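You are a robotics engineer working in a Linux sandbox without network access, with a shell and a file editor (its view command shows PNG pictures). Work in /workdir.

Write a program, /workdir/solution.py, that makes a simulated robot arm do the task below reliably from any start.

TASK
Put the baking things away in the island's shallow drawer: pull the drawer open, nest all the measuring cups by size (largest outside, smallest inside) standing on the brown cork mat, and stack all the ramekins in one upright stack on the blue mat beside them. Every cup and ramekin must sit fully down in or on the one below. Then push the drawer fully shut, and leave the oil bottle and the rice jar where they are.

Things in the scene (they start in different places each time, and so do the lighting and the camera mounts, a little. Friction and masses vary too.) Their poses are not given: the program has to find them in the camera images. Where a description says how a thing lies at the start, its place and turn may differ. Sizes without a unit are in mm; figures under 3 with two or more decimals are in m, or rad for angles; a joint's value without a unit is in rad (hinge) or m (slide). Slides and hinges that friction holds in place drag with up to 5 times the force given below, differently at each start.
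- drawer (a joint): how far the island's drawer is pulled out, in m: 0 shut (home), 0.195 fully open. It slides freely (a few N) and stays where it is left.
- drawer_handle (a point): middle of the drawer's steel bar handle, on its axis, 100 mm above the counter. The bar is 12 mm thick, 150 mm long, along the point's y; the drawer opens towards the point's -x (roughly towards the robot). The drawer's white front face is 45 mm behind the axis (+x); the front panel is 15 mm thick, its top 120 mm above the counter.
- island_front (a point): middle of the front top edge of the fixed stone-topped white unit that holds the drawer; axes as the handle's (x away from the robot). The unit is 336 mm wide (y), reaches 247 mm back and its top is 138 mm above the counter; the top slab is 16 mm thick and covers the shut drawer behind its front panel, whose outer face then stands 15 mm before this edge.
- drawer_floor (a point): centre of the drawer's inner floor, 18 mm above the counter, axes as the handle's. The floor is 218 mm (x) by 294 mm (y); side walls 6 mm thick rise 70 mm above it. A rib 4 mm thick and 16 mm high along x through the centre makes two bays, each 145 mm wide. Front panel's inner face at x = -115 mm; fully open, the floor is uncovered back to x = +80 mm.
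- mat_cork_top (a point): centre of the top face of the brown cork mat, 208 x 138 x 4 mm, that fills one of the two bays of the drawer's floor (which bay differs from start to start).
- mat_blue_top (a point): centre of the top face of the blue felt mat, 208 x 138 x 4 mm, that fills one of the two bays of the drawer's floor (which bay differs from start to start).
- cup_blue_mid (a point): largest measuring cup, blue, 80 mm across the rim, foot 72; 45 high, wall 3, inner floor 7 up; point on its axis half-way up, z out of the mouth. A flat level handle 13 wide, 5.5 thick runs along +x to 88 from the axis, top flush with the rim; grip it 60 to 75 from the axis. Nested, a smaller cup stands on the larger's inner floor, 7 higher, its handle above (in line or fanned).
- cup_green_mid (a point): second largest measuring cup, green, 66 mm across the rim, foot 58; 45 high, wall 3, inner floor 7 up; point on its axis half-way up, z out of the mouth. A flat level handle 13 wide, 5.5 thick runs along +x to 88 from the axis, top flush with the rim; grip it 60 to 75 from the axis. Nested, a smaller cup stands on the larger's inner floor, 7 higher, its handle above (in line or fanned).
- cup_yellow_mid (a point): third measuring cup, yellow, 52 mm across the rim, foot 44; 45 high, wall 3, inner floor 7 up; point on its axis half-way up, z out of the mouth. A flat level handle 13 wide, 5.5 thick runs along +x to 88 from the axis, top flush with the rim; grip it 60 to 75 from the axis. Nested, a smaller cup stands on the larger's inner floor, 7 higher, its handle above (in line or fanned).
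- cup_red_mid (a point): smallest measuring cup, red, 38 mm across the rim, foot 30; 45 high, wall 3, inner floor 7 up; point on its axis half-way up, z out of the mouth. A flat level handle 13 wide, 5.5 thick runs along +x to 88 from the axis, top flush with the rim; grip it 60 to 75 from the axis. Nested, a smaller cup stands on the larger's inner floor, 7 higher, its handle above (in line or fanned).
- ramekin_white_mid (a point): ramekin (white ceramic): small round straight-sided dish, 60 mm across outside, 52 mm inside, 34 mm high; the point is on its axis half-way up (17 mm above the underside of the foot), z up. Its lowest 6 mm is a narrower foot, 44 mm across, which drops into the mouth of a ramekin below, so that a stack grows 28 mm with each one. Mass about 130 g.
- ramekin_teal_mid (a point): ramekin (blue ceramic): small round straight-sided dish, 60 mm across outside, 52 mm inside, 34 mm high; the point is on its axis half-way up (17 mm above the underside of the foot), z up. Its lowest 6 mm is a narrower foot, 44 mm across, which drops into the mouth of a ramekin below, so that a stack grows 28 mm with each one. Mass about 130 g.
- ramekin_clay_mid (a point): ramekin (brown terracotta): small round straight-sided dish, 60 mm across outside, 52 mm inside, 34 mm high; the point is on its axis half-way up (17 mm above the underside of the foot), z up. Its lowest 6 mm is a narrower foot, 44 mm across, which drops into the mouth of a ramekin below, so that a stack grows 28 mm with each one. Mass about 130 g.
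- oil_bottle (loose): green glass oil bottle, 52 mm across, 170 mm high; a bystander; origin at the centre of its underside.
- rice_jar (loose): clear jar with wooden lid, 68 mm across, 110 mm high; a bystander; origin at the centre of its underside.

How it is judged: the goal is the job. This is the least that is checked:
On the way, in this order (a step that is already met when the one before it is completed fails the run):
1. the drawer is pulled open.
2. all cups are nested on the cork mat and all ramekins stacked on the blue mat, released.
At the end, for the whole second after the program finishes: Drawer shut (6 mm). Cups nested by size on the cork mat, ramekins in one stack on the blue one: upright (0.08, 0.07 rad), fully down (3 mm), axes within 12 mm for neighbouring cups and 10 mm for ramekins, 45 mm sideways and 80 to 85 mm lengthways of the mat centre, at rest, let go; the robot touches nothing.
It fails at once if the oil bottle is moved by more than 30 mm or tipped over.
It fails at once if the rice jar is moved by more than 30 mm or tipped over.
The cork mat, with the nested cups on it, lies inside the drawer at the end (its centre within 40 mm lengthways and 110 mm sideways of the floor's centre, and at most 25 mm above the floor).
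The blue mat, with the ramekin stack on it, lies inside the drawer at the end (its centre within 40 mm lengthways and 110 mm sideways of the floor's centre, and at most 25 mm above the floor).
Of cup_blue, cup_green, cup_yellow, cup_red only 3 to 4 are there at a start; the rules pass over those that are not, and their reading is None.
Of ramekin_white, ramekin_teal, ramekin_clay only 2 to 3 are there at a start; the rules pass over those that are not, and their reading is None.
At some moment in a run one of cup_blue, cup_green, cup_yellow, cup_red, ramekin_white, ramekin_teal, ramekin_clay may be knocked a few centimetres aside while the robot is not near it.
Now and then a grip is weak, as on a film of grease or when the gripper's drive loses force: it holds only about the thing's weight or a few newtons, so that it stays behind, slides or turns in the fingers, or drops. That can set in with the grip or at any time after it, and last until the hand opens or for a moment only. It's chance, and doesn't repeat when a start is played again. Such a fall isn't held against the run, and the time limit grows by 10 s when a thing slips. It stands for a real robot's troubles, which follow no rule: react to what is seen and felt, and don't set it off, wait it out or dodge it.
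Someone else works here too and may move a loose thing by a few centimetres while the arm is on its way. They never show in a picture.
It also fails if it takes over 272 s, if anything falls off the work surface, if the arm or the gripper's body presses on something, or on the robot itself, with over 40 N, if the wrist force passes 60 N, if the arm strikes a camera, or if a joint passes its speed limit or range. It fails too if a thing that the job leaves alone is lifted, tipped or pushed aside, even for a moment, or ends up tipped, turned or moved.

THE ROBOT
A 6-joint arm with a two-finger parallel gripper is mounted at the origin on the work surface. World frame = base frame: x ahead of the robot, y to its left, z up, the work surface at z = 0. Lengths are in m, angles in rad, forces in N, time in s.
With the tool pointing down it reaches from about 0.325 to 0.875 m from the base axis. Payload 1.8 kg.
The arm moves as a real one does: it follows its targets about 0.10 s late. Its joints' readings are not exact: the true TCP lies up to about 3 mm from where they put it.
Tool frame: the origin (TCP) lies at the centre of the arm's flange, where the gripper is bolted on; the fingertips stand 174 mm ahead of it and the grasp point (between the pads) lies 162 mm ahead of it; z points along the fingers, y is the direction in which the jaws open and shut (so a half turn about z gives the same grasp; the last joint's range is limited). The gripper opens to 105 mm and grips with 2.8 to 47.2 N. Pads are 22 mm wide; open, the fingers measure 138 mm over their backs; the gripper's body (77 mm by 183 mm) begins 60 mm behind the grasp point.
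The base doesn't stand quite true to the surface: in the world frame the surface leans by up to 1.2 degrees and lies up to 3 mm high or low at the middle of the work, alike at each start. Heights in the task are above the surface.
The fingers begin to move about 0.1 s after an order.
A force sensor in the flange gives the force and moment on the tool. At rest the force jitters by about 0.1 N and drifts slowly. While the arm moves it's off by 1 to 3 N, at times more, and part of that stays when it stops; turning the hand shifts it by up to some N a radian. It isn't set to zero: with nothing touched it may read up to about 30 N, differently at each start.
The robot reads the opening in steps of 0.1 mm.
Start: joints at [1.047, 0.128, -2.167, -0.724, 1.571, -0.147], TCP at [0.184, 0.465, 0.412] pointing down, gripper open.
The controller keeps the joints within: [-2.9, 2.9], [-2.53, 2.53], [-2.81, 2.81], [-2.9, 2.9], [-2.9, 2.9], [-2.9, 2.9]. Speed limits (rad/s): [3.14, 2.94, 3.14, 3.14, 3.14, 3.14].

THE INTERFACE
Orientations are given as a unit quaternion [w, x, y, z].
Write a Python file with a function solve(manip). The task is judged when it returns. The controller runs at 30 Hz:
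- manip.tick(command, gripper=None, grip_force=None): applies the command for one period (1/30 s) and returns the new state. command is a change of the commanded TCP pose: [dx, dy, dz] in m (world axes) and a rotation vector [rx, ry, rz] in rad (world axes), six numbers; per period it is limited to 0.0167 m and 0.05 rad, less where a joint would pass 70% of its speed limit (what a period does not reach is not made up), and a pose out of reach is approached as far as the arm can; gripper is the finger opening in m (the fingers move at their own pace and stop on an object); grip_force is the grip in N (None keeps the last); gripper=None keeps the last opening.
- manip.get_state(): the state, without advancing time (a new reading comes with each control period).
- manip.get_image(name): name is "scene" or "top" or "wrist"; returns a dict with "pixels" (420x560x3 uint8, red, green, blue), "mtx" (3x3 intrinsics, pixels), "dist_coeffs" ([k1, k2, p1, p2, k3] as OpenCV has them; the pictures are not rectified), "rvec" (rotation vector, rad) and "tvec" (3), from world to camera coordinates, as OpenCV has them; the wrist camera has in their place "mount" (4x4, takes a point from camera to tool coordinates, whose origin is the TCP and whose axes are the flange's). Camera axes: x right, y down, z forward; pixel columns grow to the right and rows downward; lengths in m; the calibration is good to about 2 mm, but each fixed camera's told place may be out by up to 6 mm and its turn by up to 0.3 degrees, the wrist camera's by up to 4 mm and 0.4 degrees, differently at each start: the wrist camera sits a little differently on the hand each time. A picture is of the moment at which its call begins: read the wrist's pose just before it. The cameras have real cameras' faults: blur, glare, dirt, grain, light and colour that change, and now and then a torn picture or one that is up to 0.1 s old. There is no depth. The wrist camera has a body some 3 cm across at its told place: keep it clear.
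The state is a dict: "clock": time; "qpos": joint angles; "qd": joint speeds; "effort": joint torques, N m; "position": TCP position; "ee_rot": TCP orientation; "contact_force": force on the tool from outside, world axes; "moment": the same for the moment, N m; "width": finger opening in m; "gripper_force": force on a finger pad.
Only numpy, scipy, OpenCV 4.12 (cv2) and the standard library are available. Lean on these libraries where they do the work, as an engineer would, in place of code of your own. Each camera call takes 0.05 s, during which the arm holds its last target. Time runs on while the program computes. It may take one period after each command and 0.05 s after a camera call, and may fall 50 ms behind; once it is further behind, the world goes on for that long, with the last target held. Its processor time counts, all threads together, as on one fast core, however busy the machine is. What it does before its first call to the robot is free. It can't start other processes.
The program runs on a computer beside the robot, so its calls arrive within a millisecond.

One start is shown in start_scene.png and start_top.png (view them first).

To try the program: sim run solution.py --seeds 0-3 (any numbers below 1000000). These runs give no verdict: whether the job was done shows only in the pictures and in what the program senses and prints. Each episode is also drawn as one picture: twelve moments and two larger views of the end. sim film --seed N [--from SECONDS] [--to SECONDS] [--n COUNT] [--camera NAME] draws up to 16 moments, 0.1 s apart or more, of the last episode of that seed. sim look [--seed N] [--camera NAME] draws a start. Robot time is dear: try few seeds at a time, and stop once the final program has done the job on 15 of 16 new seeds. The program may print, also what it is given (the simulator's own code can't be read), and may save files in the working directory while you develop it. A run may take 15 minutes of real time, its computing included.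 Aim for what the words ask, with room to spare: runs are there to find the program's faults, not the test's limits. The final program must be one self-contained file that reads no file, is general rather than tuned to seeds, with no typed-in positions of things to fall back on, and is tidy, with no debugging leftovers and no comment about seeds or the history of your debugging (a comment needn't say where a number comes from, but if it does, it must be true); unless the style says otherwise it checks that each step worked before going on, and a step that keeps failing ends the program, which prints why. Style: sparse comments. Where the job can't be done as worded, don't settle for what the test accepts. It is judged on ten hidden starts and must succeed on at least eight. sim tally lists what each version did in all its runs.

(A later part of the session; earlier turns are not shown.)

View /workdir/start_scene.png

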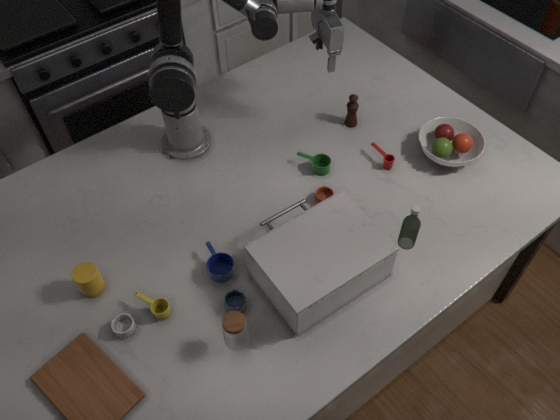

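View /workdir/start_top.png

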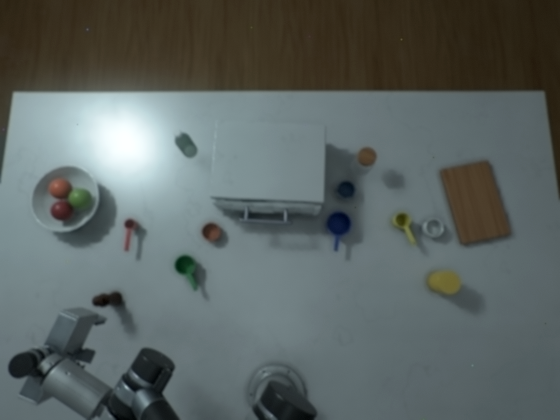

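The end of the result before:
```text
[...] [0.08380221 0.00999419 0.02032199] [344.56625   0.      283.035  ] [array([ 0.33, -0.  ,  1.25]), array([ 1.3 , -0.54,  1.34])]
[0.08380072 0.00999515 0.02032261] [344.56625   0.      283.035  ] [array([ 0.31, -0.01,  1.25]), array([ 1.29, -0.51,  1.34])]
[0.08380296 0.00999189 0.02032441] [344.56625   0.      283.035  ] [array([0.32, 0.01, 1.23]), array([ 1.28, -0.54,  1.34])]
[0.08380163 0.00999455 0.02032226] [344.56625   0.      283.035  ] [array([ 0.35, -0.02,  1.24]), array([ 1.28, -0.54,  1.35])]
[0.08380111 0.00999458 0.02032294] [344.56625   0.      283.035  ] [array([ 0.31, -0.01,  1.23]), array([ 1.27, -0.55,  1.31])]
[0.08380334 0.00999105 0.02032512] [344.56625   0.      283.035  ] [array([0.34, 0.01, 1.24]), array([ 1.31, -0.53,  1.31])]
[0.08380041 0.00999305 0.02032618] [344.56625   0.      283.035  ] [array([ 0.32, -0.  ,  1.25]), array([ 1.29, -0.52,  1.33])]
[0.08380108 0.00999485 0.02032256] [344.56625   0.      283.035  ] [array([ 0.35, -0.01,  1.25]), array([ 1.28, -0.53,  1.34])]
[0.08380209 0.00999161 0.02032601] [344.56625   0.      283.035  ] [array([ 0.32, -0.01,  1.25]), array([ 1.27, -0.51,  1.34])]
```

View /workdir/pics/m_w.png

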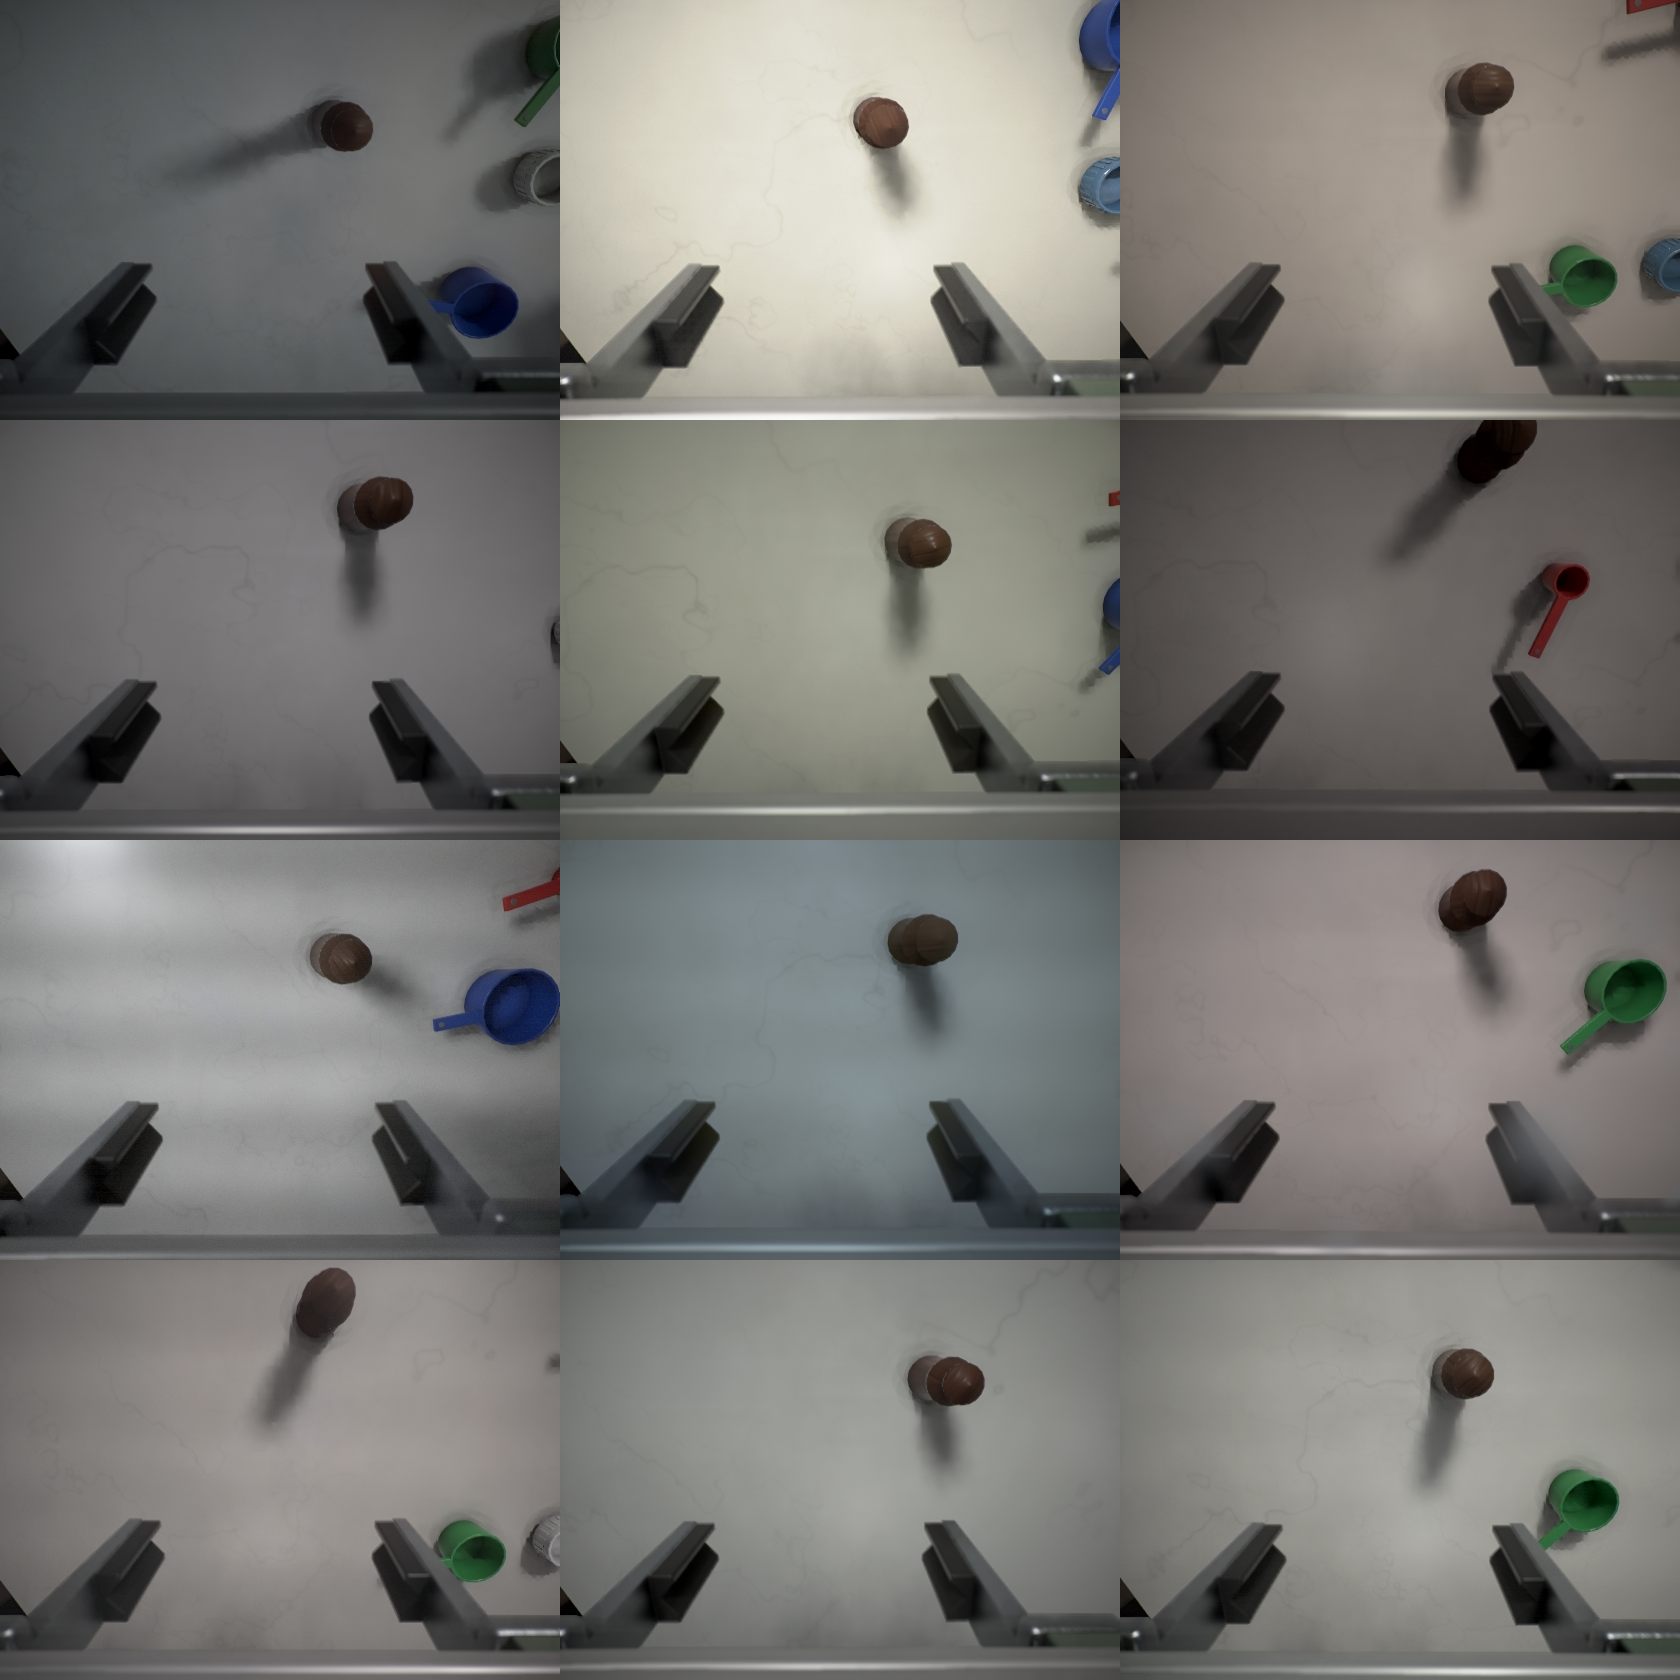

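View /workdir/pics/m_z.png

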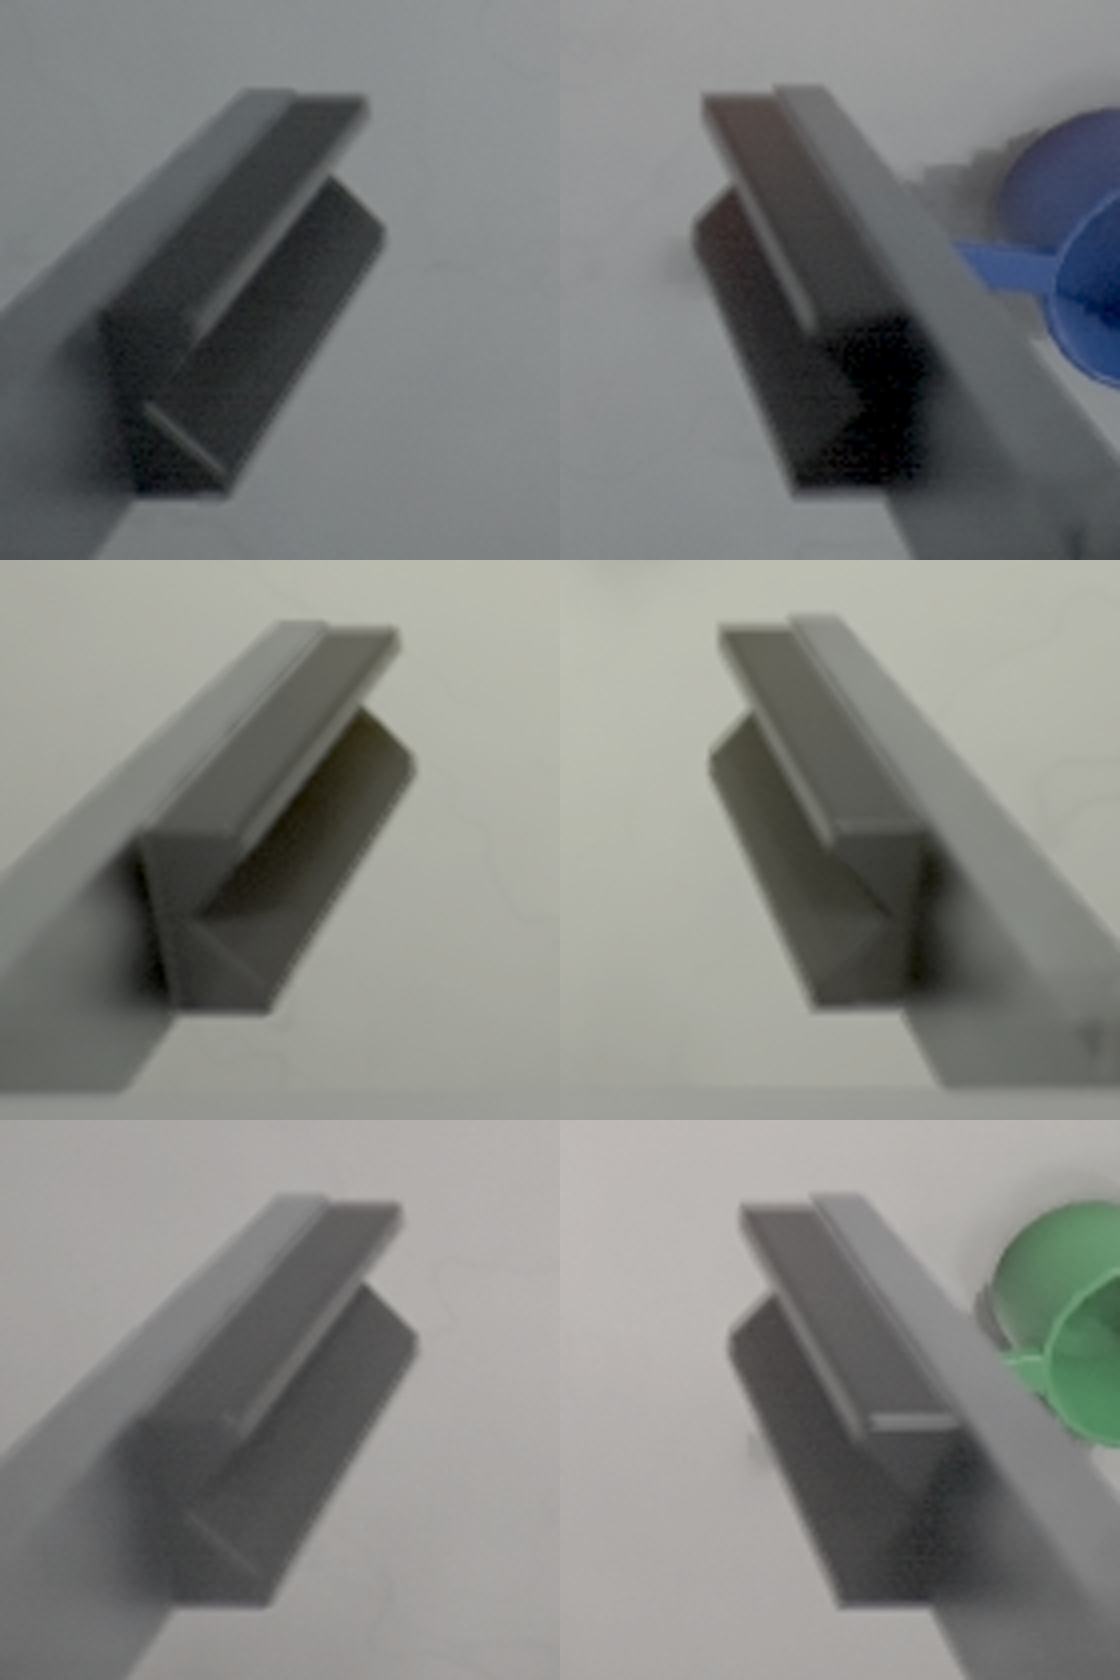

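```bash
cd /workdir; cat > t1.py <<'E'
import pickle,glob,cv2,numpy as np
fs=sorted(glob.glob('d/p_*.pkl'))
O=[pickle.load(open(f,'rb')) for f in fs]
xs=np.arange(1.0,0.1,-0.003); ys=np.arange(0.8,-0.8,-0.003)
X,Y=np.meshgrid(xs,ys,indexing='ij'); P=np.stack([X,Y,0*X+0.04],-1).reshape(-1,3)
out=[]
for o in O:
    c=o['top']; uv=cv2.projectPoints(P,c['rvec'],c['tvec'],c['mtx'],c['dist_coeffs'])[0].reshape(*X.shape,2).astype('float32')
    im=cv2.remap(c['pixels'][:,:,::-1].copy(),uv,None,cv2.INTER_CUBIC)
    for x in np.arange(.2,1,.1):
        r=int((1-x)/.003); im[r,::4]=(0,0,255); cv2.putText(im,'%.1f'%x,(0,r),0,.35,(0,0,255))
    for y in np.arange(-.7,.8,.1):
        r=int((.8-y)/.003); im[::4,r]=(0,0,255); cv2.putText(im,'%.1f'%y,(r-10,10),0,.35,(0,0,255))
    out.append(im)
cv2.imwrite('pics/m.png',np.vstack([np.hstack(out[i:i+3]) for i in range(0,12,3)]))
# mean-ish finger image
w=O[4]['wrist']; M=w['mount']
for name,px in dict(a=(60+398/4,240+70/4),b=(60+413/4,240+215/4),c=(60+270/4,240+452/4),d=(330+160/4,240+65/4),e=(330+150/4,240+212/4),f=(330+255/4,240+448/4)).items():
    n=cv2.undistortPoints(np.array([[px]]),w['mtx'],w['dist_coeffs']).ravel(); d=M[:3,:3]@[*n,1]
    y=0.0527*np.sign(d[1]); print(name,(M[:3,3]+d*(y-M[1,3])/d[1])*1000)
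E
python3 t1.py
```

View /workdir/pics/m.png

```text
a [  9.47969844 -52.7        178.49856658]
b [-10.85305885 -52.7        177.53580434]
c [-11.68596295 -52.7        133.56620911]
d [ 11.9404863   52.7        175.00175949]
e [ -7.88736033  52.7        173.66768152]
f [ -7.63914723  52.7        129.65400374]
```

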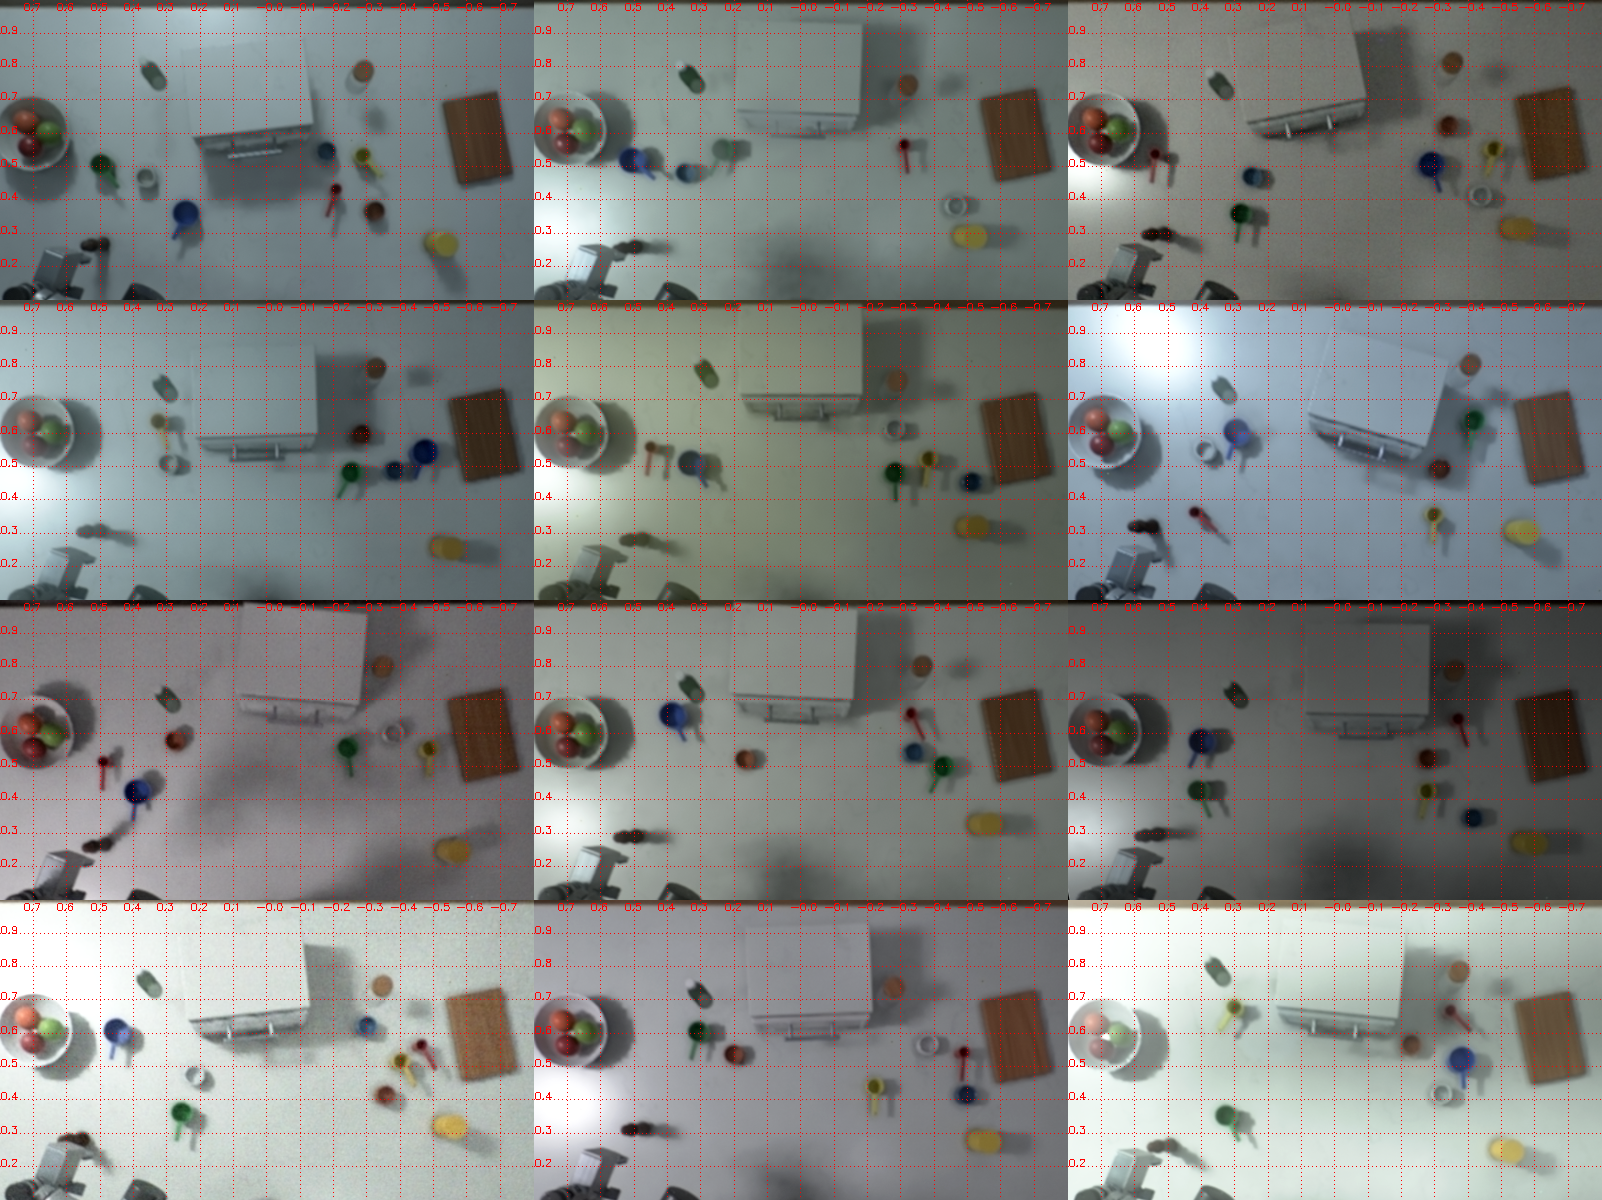

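```bash
cd /workdir; cat > probe2.py <<'E'
import numpy as np, pickle, time
from scipy.spatial.transform import Rotation as Rot
def R_of(s): return Rot.from_quat(s['ee_rot'],scalar_first=True)
def down(yaw,tilt=0): return Rot.from_euler('ZYX',[yaw,-tilt,np.pi])
def solve(m):
    s=m.get_state(); p=s['position'].copy(); R=R_of(s); log=[]; views=[]
    def go(p1,R1,v=0.35):
        nonlocal p,R
        p0,R0=p.copy(),R; rv=(R1*R0.inv()).as_rotvec()
        T=max(1.6*np.linalg.norm(p1-p0)/v,1.6*np.linalg.norm(rv)/1.3,0.5); n=int(T*30)+1
        for i in range(1,n+12):
            u=min(i/n,1); u=(1-np.cos(np.pi*u))/2
            pn=p0+(p1-p0)*u; Rn=Rot.from_rotvec(rv*u)*R0
            s=m.tick(np.r_[pn-p,(Rn*R.inv()).as_rotvec()]); p,R=pn,Rn; log.append((p,R.as_quat(),s,i-n))
    def shot():
        s=m.get_state(); views.append((s,m.get_image('wrist')))
    o={n:m.get_image(n) for n in('scene','top')}
    shot()
    for k,y in enumerate(np.linspace(.45,-.45,7)):
        go(np.array([.40+.08*(k%2),y,.48]),down(0,0.22)); shot()
    o['views']=views;o['log']=log
    pickle.dump(o,open('d/s_%d.pkl'%(time.time_ns()),'wb'))
E
time sim run probe2.py --seeds 0-7; cat > t2.py <<'E'
import pickle,glob,cv2,numpy as np
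from scipy.spatial.transform import Rotation as Rot
fs=sorted(glob.glob('d/s_*.pkl'))
O=[pickle.load(open(f,'rb')) for f in fs]
ims=[v[1]['pixels'][:,:,::-1] for o in (O[0],O[3]) for v in o['views'][1:7]]
cv2.imwrite('pics/m.png',np.vstack([np.hstack(ims[i:i+3]) for i in range(0,12,3)]))
for p,q,s,i in O[0]['log'][:100]:
    if i>-6 or i%5==0: print(i,round(s['clock'],2),((s['position']-p)*1000).round(2),(Rot.from_quat(s['ee_rot'],scalar_first=True)*Rot.from_quat(q).inv()).as_rotvec().round(4),s['contact_force'].round(1))
E
python3 t2.py
```

View /workdir/pics/m.png

```text
seed 0: ran (10.67 s)
  peaks (forces smoothed over 0.04 s; joint_speed as a share of its limit): {'wrist_N': 1.44, 'joint_speed': 0.29}
seed 1: ran (10.67 s)
  peaks (forces smoothed over 0.04 s; joint_speed as a share of its limit): {'wrist_N': 1.44, 'joint_speed': 0.29}
seed 2: ran (10.67 s)
  peaks (forces smoothed over 0.04 s; joint_speed as a share of its limit): {'wrist_N': 1.44, 'joint_speed': 0.29}
seed 3: ran (10.67 s)
  peaks (forces smoothed over 0.04 s; joint_speed as a share of its limit): {'wrist_N': 1.44, 'joint_speed': 0.29}
seed 4: ran (10.67 s)
  peaks (forces smoothed over 0.04 s; joint_speed as a share of its limit): {'wrist_N': 1.44, 'joint_speed': 0.29}
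seed 5: ran (10.67 s)
  peaks (forces smoothed over 0.04 s; joint_speed as a share of its limit): {'wrist_N': 1.44, 'joint_speed': 0.29}
seed 6: ran (10.67 s)
  peaks (forces smoothed over 0.04 s; joint_speed as a share of its limit): {'wrist_N': 1.44, 'joint_speed': 0.29}
seed 7: ran (10.67 s)
  peaks (forces smoothed over 0.04 s; joint_speed as a share of its limit): {'wrist_N': 1.44, 'joint_speed': 0.29}
seed 0 drawn, picture: /workdir/pics/film_20_0.png
seed 1 drawn, picture: /workdir/pics/film_20_1.png
seed 2 drawn, picture: /workdir/pics/film_20_2.png
seed 3 drawn, picture: /workdir/pics/film_20_3.png
seed 4 drawn, picture: /workdir/pics/film_20_4.png
seed 5 drawn, picture: /workdir/pics/film_20_5.png
seed 6 drawn, picture: /workdir/pics/film_20_6.png
seed 7 drawn, picture: /workdir/pics/film_20_7.png
8 run
-40 0.32 [-6.31  0.64 -1.61] [-0.0031  0.0054  0.0293] [  1.2 -11.7  -5.1]
-35 0.48 [-14.16   1.02  -1.57] [-0.0054  0.0106  0.0666] [  1.  -11.6  -5.9]
-30 0.65 [-19.77   1.1   -1.24] [-0.0054  0.0126  0.0962] [  0.  -12.3  -6.4]
-25 0.82 [-23.2    1.48  -2.46] [-0.0084  0.0155  0.1148] [ -1.4 -12.2  -6.3]
-20 0.98 [-24.1    1.66  -2.69] [-0.0096  0.0161  0.1201] [ -2.3 -13.5  -5.8]
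-15 1.15 [-22.31   1.66  -1.27] [-0.0061  0.0114  0.1114] [ -4.9 -13.6  -7.3]
-10 1.32 [-18.07   1.46   1.3 ] [0.0001 0.003  0.0898] [ -5.2 -13.2  -5.2]
-5 1.48 [-11.98   1.01   2.9 ] [ 0.0029 -0.0019  0.0578] [ -5.5 -12.4  -5.7]
-4 1.52 [-10.59   0.91   3.29] [ 0.0036 -0.003   0.0505] [ -6.2 -12.7  -6.1]
-3 1.55 [-9.16  0.81  3.69] [ 0.0044 -0.0042  0.043 ] [ -6.  -12.   -6.2]
-2 1.58 [-7.69  0.7   4.11] [ 0.0053 -0.0055  0.0353] [ -6.6 -11.9  -6.8]
-1 1.62 [-6.19  0.59  4.53] [ 0.006  -0.0067  0.0273] [ -6.7 -11.2  -6.4]
0 1.65 [-4.62  0.47  4.79] [ 0.0064 -0.0076  0.0191] [ -6.8 -11.6  -6.2]
1 1.68 [-3.23  0.37  4.8 ] [ 0.0063 -0.0079  0.0121] [ -6.7 -12.3  -6.3]
2 1.72 [-2.28  0.3   4.52] [ 0.0058 -0.0076  0.0076] [ -6.7 -12.3  -6.2]
3 1.75 [-1.7   0.26  4.07] [ 0.0051 -0.007   0.0049] [ -6.9 -12.1  -6.2]
4 1.78 [-1.37  0.25  3.59] [ 0.0043 -0.0063  0.0034] [ -7.  -12.   -6.4]
5 1.82 [-1.17  0.24  3.16] [ 0.0036 -0.0056  0.0025] [ -7.1 -12.   -6.4]
6 1.85 [-1.04  0.25  2.81] [ 0.003  -0.005   0.0019] [ -7.  -11.9  -5.8]
7 1.88 [-0.93  0.26  2.55] [ 0.0025 -0.0046  0.0016] [ -7.3 -11.9  -5.9]
8 1.92 [-0.83  0.27  2.34] [ 0.0022 -0.0043  0.0014] [ -7.2 -12.1  -6.2]
9 1.95 [-0.72  0.27  2.16] [ 0.0019 -0.004   0.0012] [ -6.6 -11.9  -6.1]
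10 1.98 [-0.62  0.27  1.99] [ 0.0016 -0.0038  0.001 ] [ -6.8 -12.   -5.8]
11 2.02 [-0.52  0.26  1.84] [ 0.0013 -0.0036  0.0008] [ -6.8 -11.8  -5.7]
-20 2.2 [-4.18  9.    1.42] [ 0.0005 -0.0029 -0.0018] [ -7.1 -11.3  -6.7]
-15 2.37 [-9.63 25.08 -2.8 ] [-0.0088  0.004   0.0013] [ -6.6 -10.8  -6.5]
-10 2.53 [-12.14  29.69  -1.77] [-0.0074  0.0032  0.0001] [ -7.1 -10.6  -6. ]
-5 2.7 [-8.51 22.5  -0.78] [-0.0062  0.0024 -0.003 ] [ -6.6 -12.6  -5.5]
-4 2.73 [-7.1  19.82 -0.75] [-0.0062  0.0024 -0.0037] [ -6.9 -12.5  -5.8]
-3 2.77 [-5.51 16.81 -0.76] [-0.0062  0.0025 -0.0045] [ -7.  -12.3  -5.6]
-2 2.8 [-3.77 13.53 -0.8 ] [-0.0062  0.0026 -0.0052] [ -6.4 -12.6  -5.5]
-1 2.83 [-1.91 10.02 -0.86] [-0.0062  0.0027 -0.0059] [ -6.2 -12.3  -6.1]
0 2.87 [-0.04  6.37 -0.91] [-0.0057  0.0027 -0.0062] [ -6.2 -12.   -6.2]
1 2.9 [ 1.42  3.27 -0.94] [-0.0052  0.0025 -0.0064] [ -6.6 -12.3  -6.5]
2 2.93 [ 2.16  1.35 -0.93] [-0.0046  0.0022 -0.0062] [ -6.8 -12.5  -5.9]
3 2.97 [ 2.34  0.41 -0.85] [-0.0041  0.002  -0.0055] [ -6.8 -12.1  -6.2]
4 3.0 [ 2.16  0.12 -0.7 ] [-0.0036  0.0016 -0.0044] [ -7.2 -12.   -6.1]
5 3.03 [ 1.9   0.02 -0.49] [-0.003   0.0011 -0.0034] [ -6.3 -11.4  -6.1]
6 3.07 [ 1.67 -0.07 -0.25] [-0.0026  0.0006 -0.0029] [ -7.  -11.8  -6. ]
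7 3.1 [ 1.48 -0.15 -0.  ] [-0.0023  0.     -0.0026] [ -7.1 -11.5  -6.1]
8 3.13 [ 1.31 -0.22  0.22] [-0.0019 -0.0004 -0.0023] [ -7.  -11.7  -5.8]
9 3.17 [ 1.17 -0.28  0.39] [-0.0016 -0.0008 -0.0022] [ -6.8 -11.8  -6.3]
10 3.2 [ 1.05 -0.33  0.53] [-0.0014 -0.0011 -0.0021] [ -6.3 -11.5  -6.4]
11 3.23 [ 0.95 -0.37  0.64] [-0.0012 -0.0013 -0.002 ] [ -6.2 -11.7  -6.5]
-20 3.42 [4.62 8.83 0.15] [-0.001  -0.0009  0.0013] [ -5.5 -10.4  -5.8]
-15 3.58 [11.75 24.74 -1.98] [-0.0026  0.0031  0.0059] [ -6.4 -11.1  -7.6]

real	1m42.720s
user	0m0.082s
sys	0m0.040s
```

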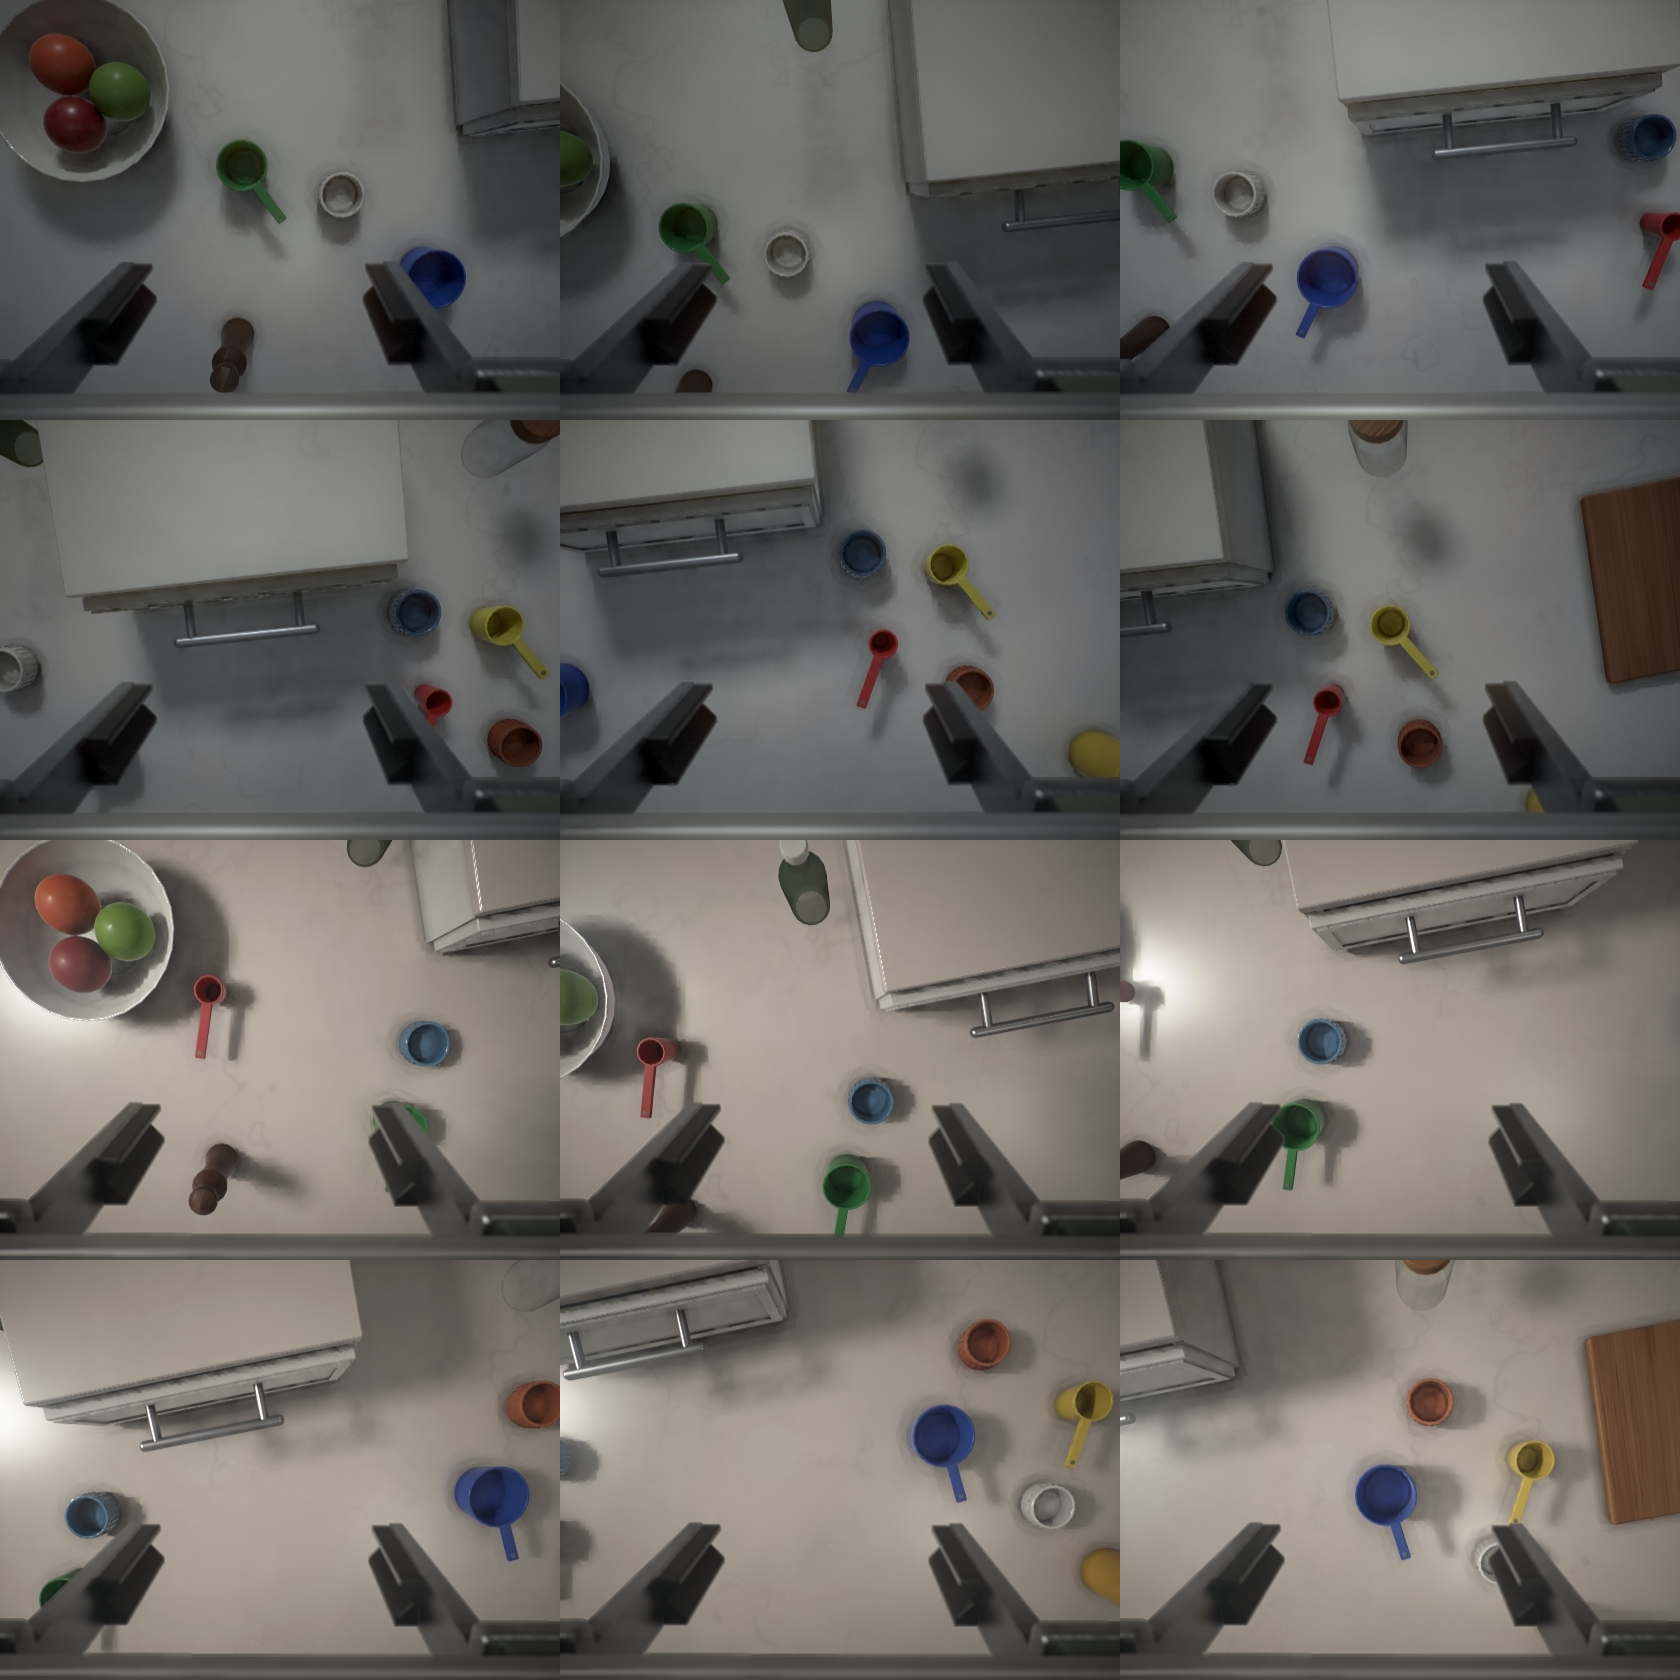

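```bash
cd /workdir; cat > vis.py <<'E'
from collections import namedtuple

import cv2
import numpy as np
from scipy.optimize import least_squares
from scipy.spatial.transform import Rotation as Rot

cv2.setNumThreads(1)

TIP = 0.174
Kind = namedtuple("Kind", "name cup radius wall height hue")
CUPS = [Kind("blue cup", True, 0.040, 0.003, 0.045, 228),
        Kind("green cup", True, 0.033, 0.003, 0.045, 130),
        Kind("yellow cup", True, 0.026, 0.003, 0.045, 52),
        Kind("red cup", True, 0.019, 0.003, 0.045, 358)]
RAMEKINS = [Kind("white ramekin", False, 0.030, 0.004, 0.034, None),
            Kind("blue ramekin", False, 0.030, 0.004, 0.034, 208),
            Kind("clay ramekin", False, 0.030, 0.004, 0.034, 15)]


def pose(rot, pos):
    T = np.eye(4)
    T[:3, :3], T[:3, 3] = rot.as_matrix(), pos
    return T


def apply(T, pts):
    return np.asarray(pts) @ T[:3, :3].T + T[:3, 3]


def planar(x, y, yaw, z=0.0):
    c, s = np.cos(yaw), np.sin(yaw)
    return np.array([[c, -s, 0, x], [s, c, 0, y], [0, 0, 1, z], [0, 0, 0, 1]])


def wrap(a):
    return (a + np.pi) % (2 * np.pi) - np.pi


def corners(xs, ys, zs):
    return np.array([(x, y, z) for x in xs for y in ys for z in zs])


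def segments(*ends, step=0.005):
    """Points along straight edges, and each one's direction."""
    pts, dirs = [], []
    for a, b in np.array(ends, float):
        length = np.linalg.norm(b - a)
        n = max(3, round(length / step))
        pts.append(a + np.outer((np.arange(n) + 0.5) / n, b - a))
        dirs.append(np.tile((b - a) / length, (n, 1)))
    return np.vstack(pts), np.vstack(dirs)


def circles(*radii, n=60):
    a = np.linspace(0, 2 * np.pi, n, endpoint=False)
    unit = np.c_[np.cos(a), np.sin(a), 0 * a]
    along = np.c_[-np.sin(a), np.cos(a), 0 * a]
    return np.vstack([r * unit for r in radii]), np.vstack([along] * len(radii))


def lookup(image, uv, mode=cv2.INTER_LINEAR):
    uv = np.float32(uv)
    out = cv2.remap(image, uv.reshape(len(uv), -1, 2), None, mode)
    return out.reshape(uv.shape[:-1] + image.shape[2:])


class View:
    """An undistorted, white-balanced picture with its camera's pose."""

    def __init__(self, shot, camera):
        self.K, self.camera = shot["mtx"], camera
        raw = np.float32(shot["pixels"])
        maps = cv2.initUndistortRectifyMap(self.K, shot["dist_coeffs"], None, self.K,
                                           raw.shape[1::-1], cv2.CV_32FC1)
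        rgb = cv2.remap(raw, *maps, cv2.INTER_CUBIC, borderMode=cv2.BORDER_REPLICATE)
        self.valid = cv2.erode(cv2.remap(np.ones(raw.shape[:2], np.uint8), *maps, cv2.INTER_NEAREST),
                               np.ones((5, 5), np.uint8), borderValue=0)
        few = raw[::8, ::8].reshape(-1, 3) + 1
        few = few[few.sum(1) >= np.median(few.sum(1))]
        for _ in range(2):
            tint = np.log(few / np.median(few, 0))
            off = np.ptp(tint, axis=1)
            few = few[off <= max(0.08, np.median(off))]
        self.rgb = np.maximum(cv2.GaussianBlur(rgb, (0, 0), 0.6) / np.float32(np.median(few, 0)), 0)
        self.log = np.log(self.rgb + 0.15)

    def project(self, pts):
        q = (np.asarray(pts) - self.camera[:3, 3]) @ self.camera[:3, :3] @ self.K.T
        return q[..., :2] / np.maximum(q[..., 2:], 1e-3)

    def sees(self, pts):
        return lookup(self.valid, self.project(pts), cv2.INTER_NEAREST) > 0

    def hide(self, pts, margin=4):
        hull = cv2.convexHull(np.int32(np.clip(self.project(pts), -5000, 5000)))
        cv2.fillConvexPoly(self.valid, hull, 0)
        cv2.polylines(self.valid, [hull], True, 0, 2 * margin)

    def flatten(self, image, grid, z):
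        """Resample an image onto a level grid at height z; columns run along x, rows along y."""
        cell = np.array([[grid.step, 0, grid.x], [0, grid.step, grid.y], [0, 0, z], [0, 0, 1]])
        H = self.K @ np.linalg.inv(self.camera)[:3] @ cell
        return cv2.warpPerspective(image, H, (grid.nx, grid.ny), flags=cv2.INTER_LINEAR | cv2.WARP_INVERSE_MAP)

    def edge_field(self, grid, z):
        """Edge direction (as a doubled angle) times a saturating strength, and where it is known."""
        flat = cv2.GaussianBlur(self.flatten(self.log, grid, z), (0, 0), 0.6)
        seen = cv2.erode(self.flatten(self.valid, grid, z), np.ones((3, 3), np.uint8)).astype(np.float32)
        gx, gy = cv2.Scharr(flat, -1, 1, 0, scale=1 / 32), cv2.Scharr(flat, -1, 0, 1, scale=1 / 32)
        ones = np.ones((1, 3), np.float32)
        xx, yy, xy = (cv2.transform(g, ones) for g in (gx * gx, gy * gy, gx * gy))
        gain = seen / (xx + yy + 0.05 ** 2)
        return (xx - yy) * gain, 2 * xy * gain, seen


class Grid:
    def __init__(self, centre, half, step):
        half = np.broadcast_to(half, 2)
        self.x, self.y = np.asarray(centre[:2]) - half
        self.nx, self.ny = (int(n) + 1 for n in 2 * half / step)
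        self.step = step

    def point(self, row, col):
        return np.stack([self.x + col * self.step, self.y + row * self.step], -1)


def match(field, grid, pts, dirs):
    """For every cell: summed agreement of a level outline with the edge field, and the share of it in view."""
    n = int(np.abs(pts[:, :2]).max() / grid.step) + 2
    col, row = (pts[:, :2] / grid.step + n).T
    angle = 2 * np.arctan2(dirs[:, 1], dirs[:, 0])
    out = []
    for plane, weight in zip(field, (-np.cos(angle), -np.sin(angle), np.ones(len(pts)))):
        kernel = np.zeros((2 * n + 1, 2 * n + 1), np.float32)
        np.add.at(kernel, (np.int32(row + 0.5), np.int32(col + 0.5)), weight / len(pts))
        out.append(cv2.filter2D(plane, -1, kernel, borderType=cv2.BORDER_CONSTANT))
    return out[0] + out[1], out[2]


def fit_edges(views, outline, place, guess, sigma, reaches=(4, 2.5, 2)):
    """Move an outline, posed by place(x), onto the edges in the views. Returns x and the share that fits."""
    x = guess = np.array(guess, float)
    pts, dirs = outline
    for reach in reaches:
        steps = np.arange(-reach - 1, reach + 1.01, 0.5)
        found = []
        for view in views:
            now = apply(place(x), pts)
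            uv = view.project(now)
            along = view.project(apply(place(x), pts + 1e-4 * dirs)) - uv
            normal = along[:, ::-1] * [1, -1] / np.linalg.norm(along, axis=1, keepdims=True)
            profile = lookup(view.rgb, uv[:, None] + steps[:, None] * normal[:, None])
            slope = np.linalg.norm(profile[:, 2:] - profile[:, :-2], axis=2)
            mid = slope[:, 1:-1]
            peak = (mid >= slope[:, :-2]) & (mid > slope[:, 2:])
            rank = peak * mid * np.exp(-0.5 * (steps[2:-2] / reach) ** 2)
            k, i = rank.argmax(1), np.arange(len(uv))
            a, b, c = slope[i, k], slope[i, k + 1], slope[i, k + 2]
            shift = steps[k + 2] + 0.25 * (a - c) / np.minimum(a - 2 * b + c, -1e-6)
            strength = peak[i, k] * b / (profile.mean((1, 2)) + 0.15)
            seen = view.sees(now)
            weight = np.clip((strength - 0.02) / 0.1, 0, 1)[seen]
            found.append((view, pts[seen], normal[seen], (uv + shift[:, None] * normal)[seen], weight))
        weights = np.concatenate([f[4] for f in found])
        if weights.sum() < 10:
            return guess, 0.0

        def misfit(x):
            T = place(x)
            return np.concatenate([((v.project(apply(T, p)) - uv) * n).sum(1) for v, p, n, uv, _ in found])

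        x = least_squares(lambda x: np.r_[misfit(x) * weights, 0.5 * (x - guess) / sigma], x, x_scale=sigma,
                          loss="soft_l1", f_scale=0.4, ftol=1e-3, max_nfev=12).x
    return x, float(np.mean((np.abs(misfit(x)) < 0.9) & (weights > 0.2)))


def colour_at(view, pts):
    seen = view.sees(pts)
    return np.median(lookup(view.rgb, view.project(pts[seen])), 0) if seen.any() else np.ones(3)


def hue_sat(rgb):
    hsv = cv2.cvtColor(np.float32(rgb).reshape(-1, 1, 3), cv2.COLOR_RGB2HSV).reshape(np.shape(rgb))
    return hsv[..., 0], hsv[..., 1]
E
cat > t3.py <<'E'
import pickle,glob,time
from vis import *
np.set_printoptions(precision=2,suppress=True,linewidth=150)
shots=[pickle.load(open(f,'rb')) for f in sorted(glob.glob('d/p_*.pkl'))]
def outline(w,xf=.011,xr=-.010,zt=.174,zb=.131):
    e=[]
    for s in(-1,1):
        y=s*w/2
        e+=[((xf,y+s*.001,zt),(xf,y+s*.008,zt)),((xr,y,zb+.003),(xr,y,zt-.003)),((xr,y+s*.001,zb),(xr,y+s*.007,zb))]
    return segments(*e,step=.001)
res=[]
for o in shots:
    M=o['wrist']['mount']; t=time.time(); v=View(o['wrist'],M); t1=time.time()
    c=M[:3,3]
    def place(x):
        R=Rot.from_rotvec(x[3:]); return np.linalg.inv(pose(R,c-R.apply(c)+x[:3]))
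    x,q=fit_edges([v],outline(o['s']['width']),place,np.zeros(6),np.r_[[.003]*3,[.0005]*3],(10,6,3,2))
    print(x*1000,q,t1-t,time.time()-t1); res.append(x)
    v.camera=np.linalg.inv(place(x))@M; o['v']=v
print(np.mean(res,0)*1000,np.std(res,0)*1000)
# mean image rectified on the planes x=const of the tool
out=[]
for xx in(.011,-.010):
    ys,zs=np.meshgrid(np.arange(.04,.08,1e-4),np.arange(.185,.12,-1e-4)); row=[]
    for s in(-1,1):
        P=np.stack([0*ys+xx,s*ys,zs],-1)
        im=np.mean([lookup(o['v'].rgb,o['v'].project(P)) for o in shots],0); im=np.clip(im*255,0,255).astype('uint8')
        im[110,::3]=(255,0,0);im[540,::3]=(255,0,0);im[::3,127]=(255,0,0)
        row.append(im)
    out+=row
cv2.imwrite('pics/m.png',np.hstack(out)[:,:,::-1])
E
python3 t3.py
```

View /workdir/pics/m.png

```text
[ 2.04  2.24  2.98 -0.21 -0.33  0.34] 0.81 0.06209969520568848 0.07283425331115723
[ 2.63 -1.85  3.25 -0.85 -0.36  0.44] 0.81 0.042473793029785156 0.05364537239074707
[ 3.53 -0.84  1.84  0.28 -0.14  0.01] 0.86 0.02553248405456543 0.0585782527923584
[ 0.19 -0.58  3.95 -0.22 -0.37  0.46] 0.88 0.025577068328857422 0.03936409950256348
[-0.12 -0.64 -0.92 -0.28 -0.32  0.42] 0.82 0.02787637710571289 0.03802180290222168
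[-2.34 -1.25  0.77  0.01 -0.13  0.18] 0.9 0.02610015869140625 0.04816389083862305
[ 0.4  -1.99  4.83  0.07 -0.31 -0.14] 0.87 0.02381300926208496 0.0455164909362793
[ 0.72  0.49  3.16 -0.15 -0.14  0.18] 0.8 0.03136253356933594 0.04663348197937012
[ 1.48  1.2   3.12  0.58 -0.17 -0.11] 0.8 0.025098085403442383 0.047162771224975586
[ 0.43 -1.99  3.53 -0.23 -0.22  1.12] 0.86 0.03443765640258789 0.04938793182373047
[ 2.94  1.97  0.25 -0.55 -0.3   0.47] 0.8 0.032225847244262695 0.0428462028503418
[ 3.68 -1.56  1.07  0.26 -0.37 -0.12] 0.86 0.0329744815826416 0.052277565002441406
[ 1.3  -0.4   2.32 -0.11 -0.26  0.27] [1.69 1.46 1.63 0.37 0.09 0.34]
```

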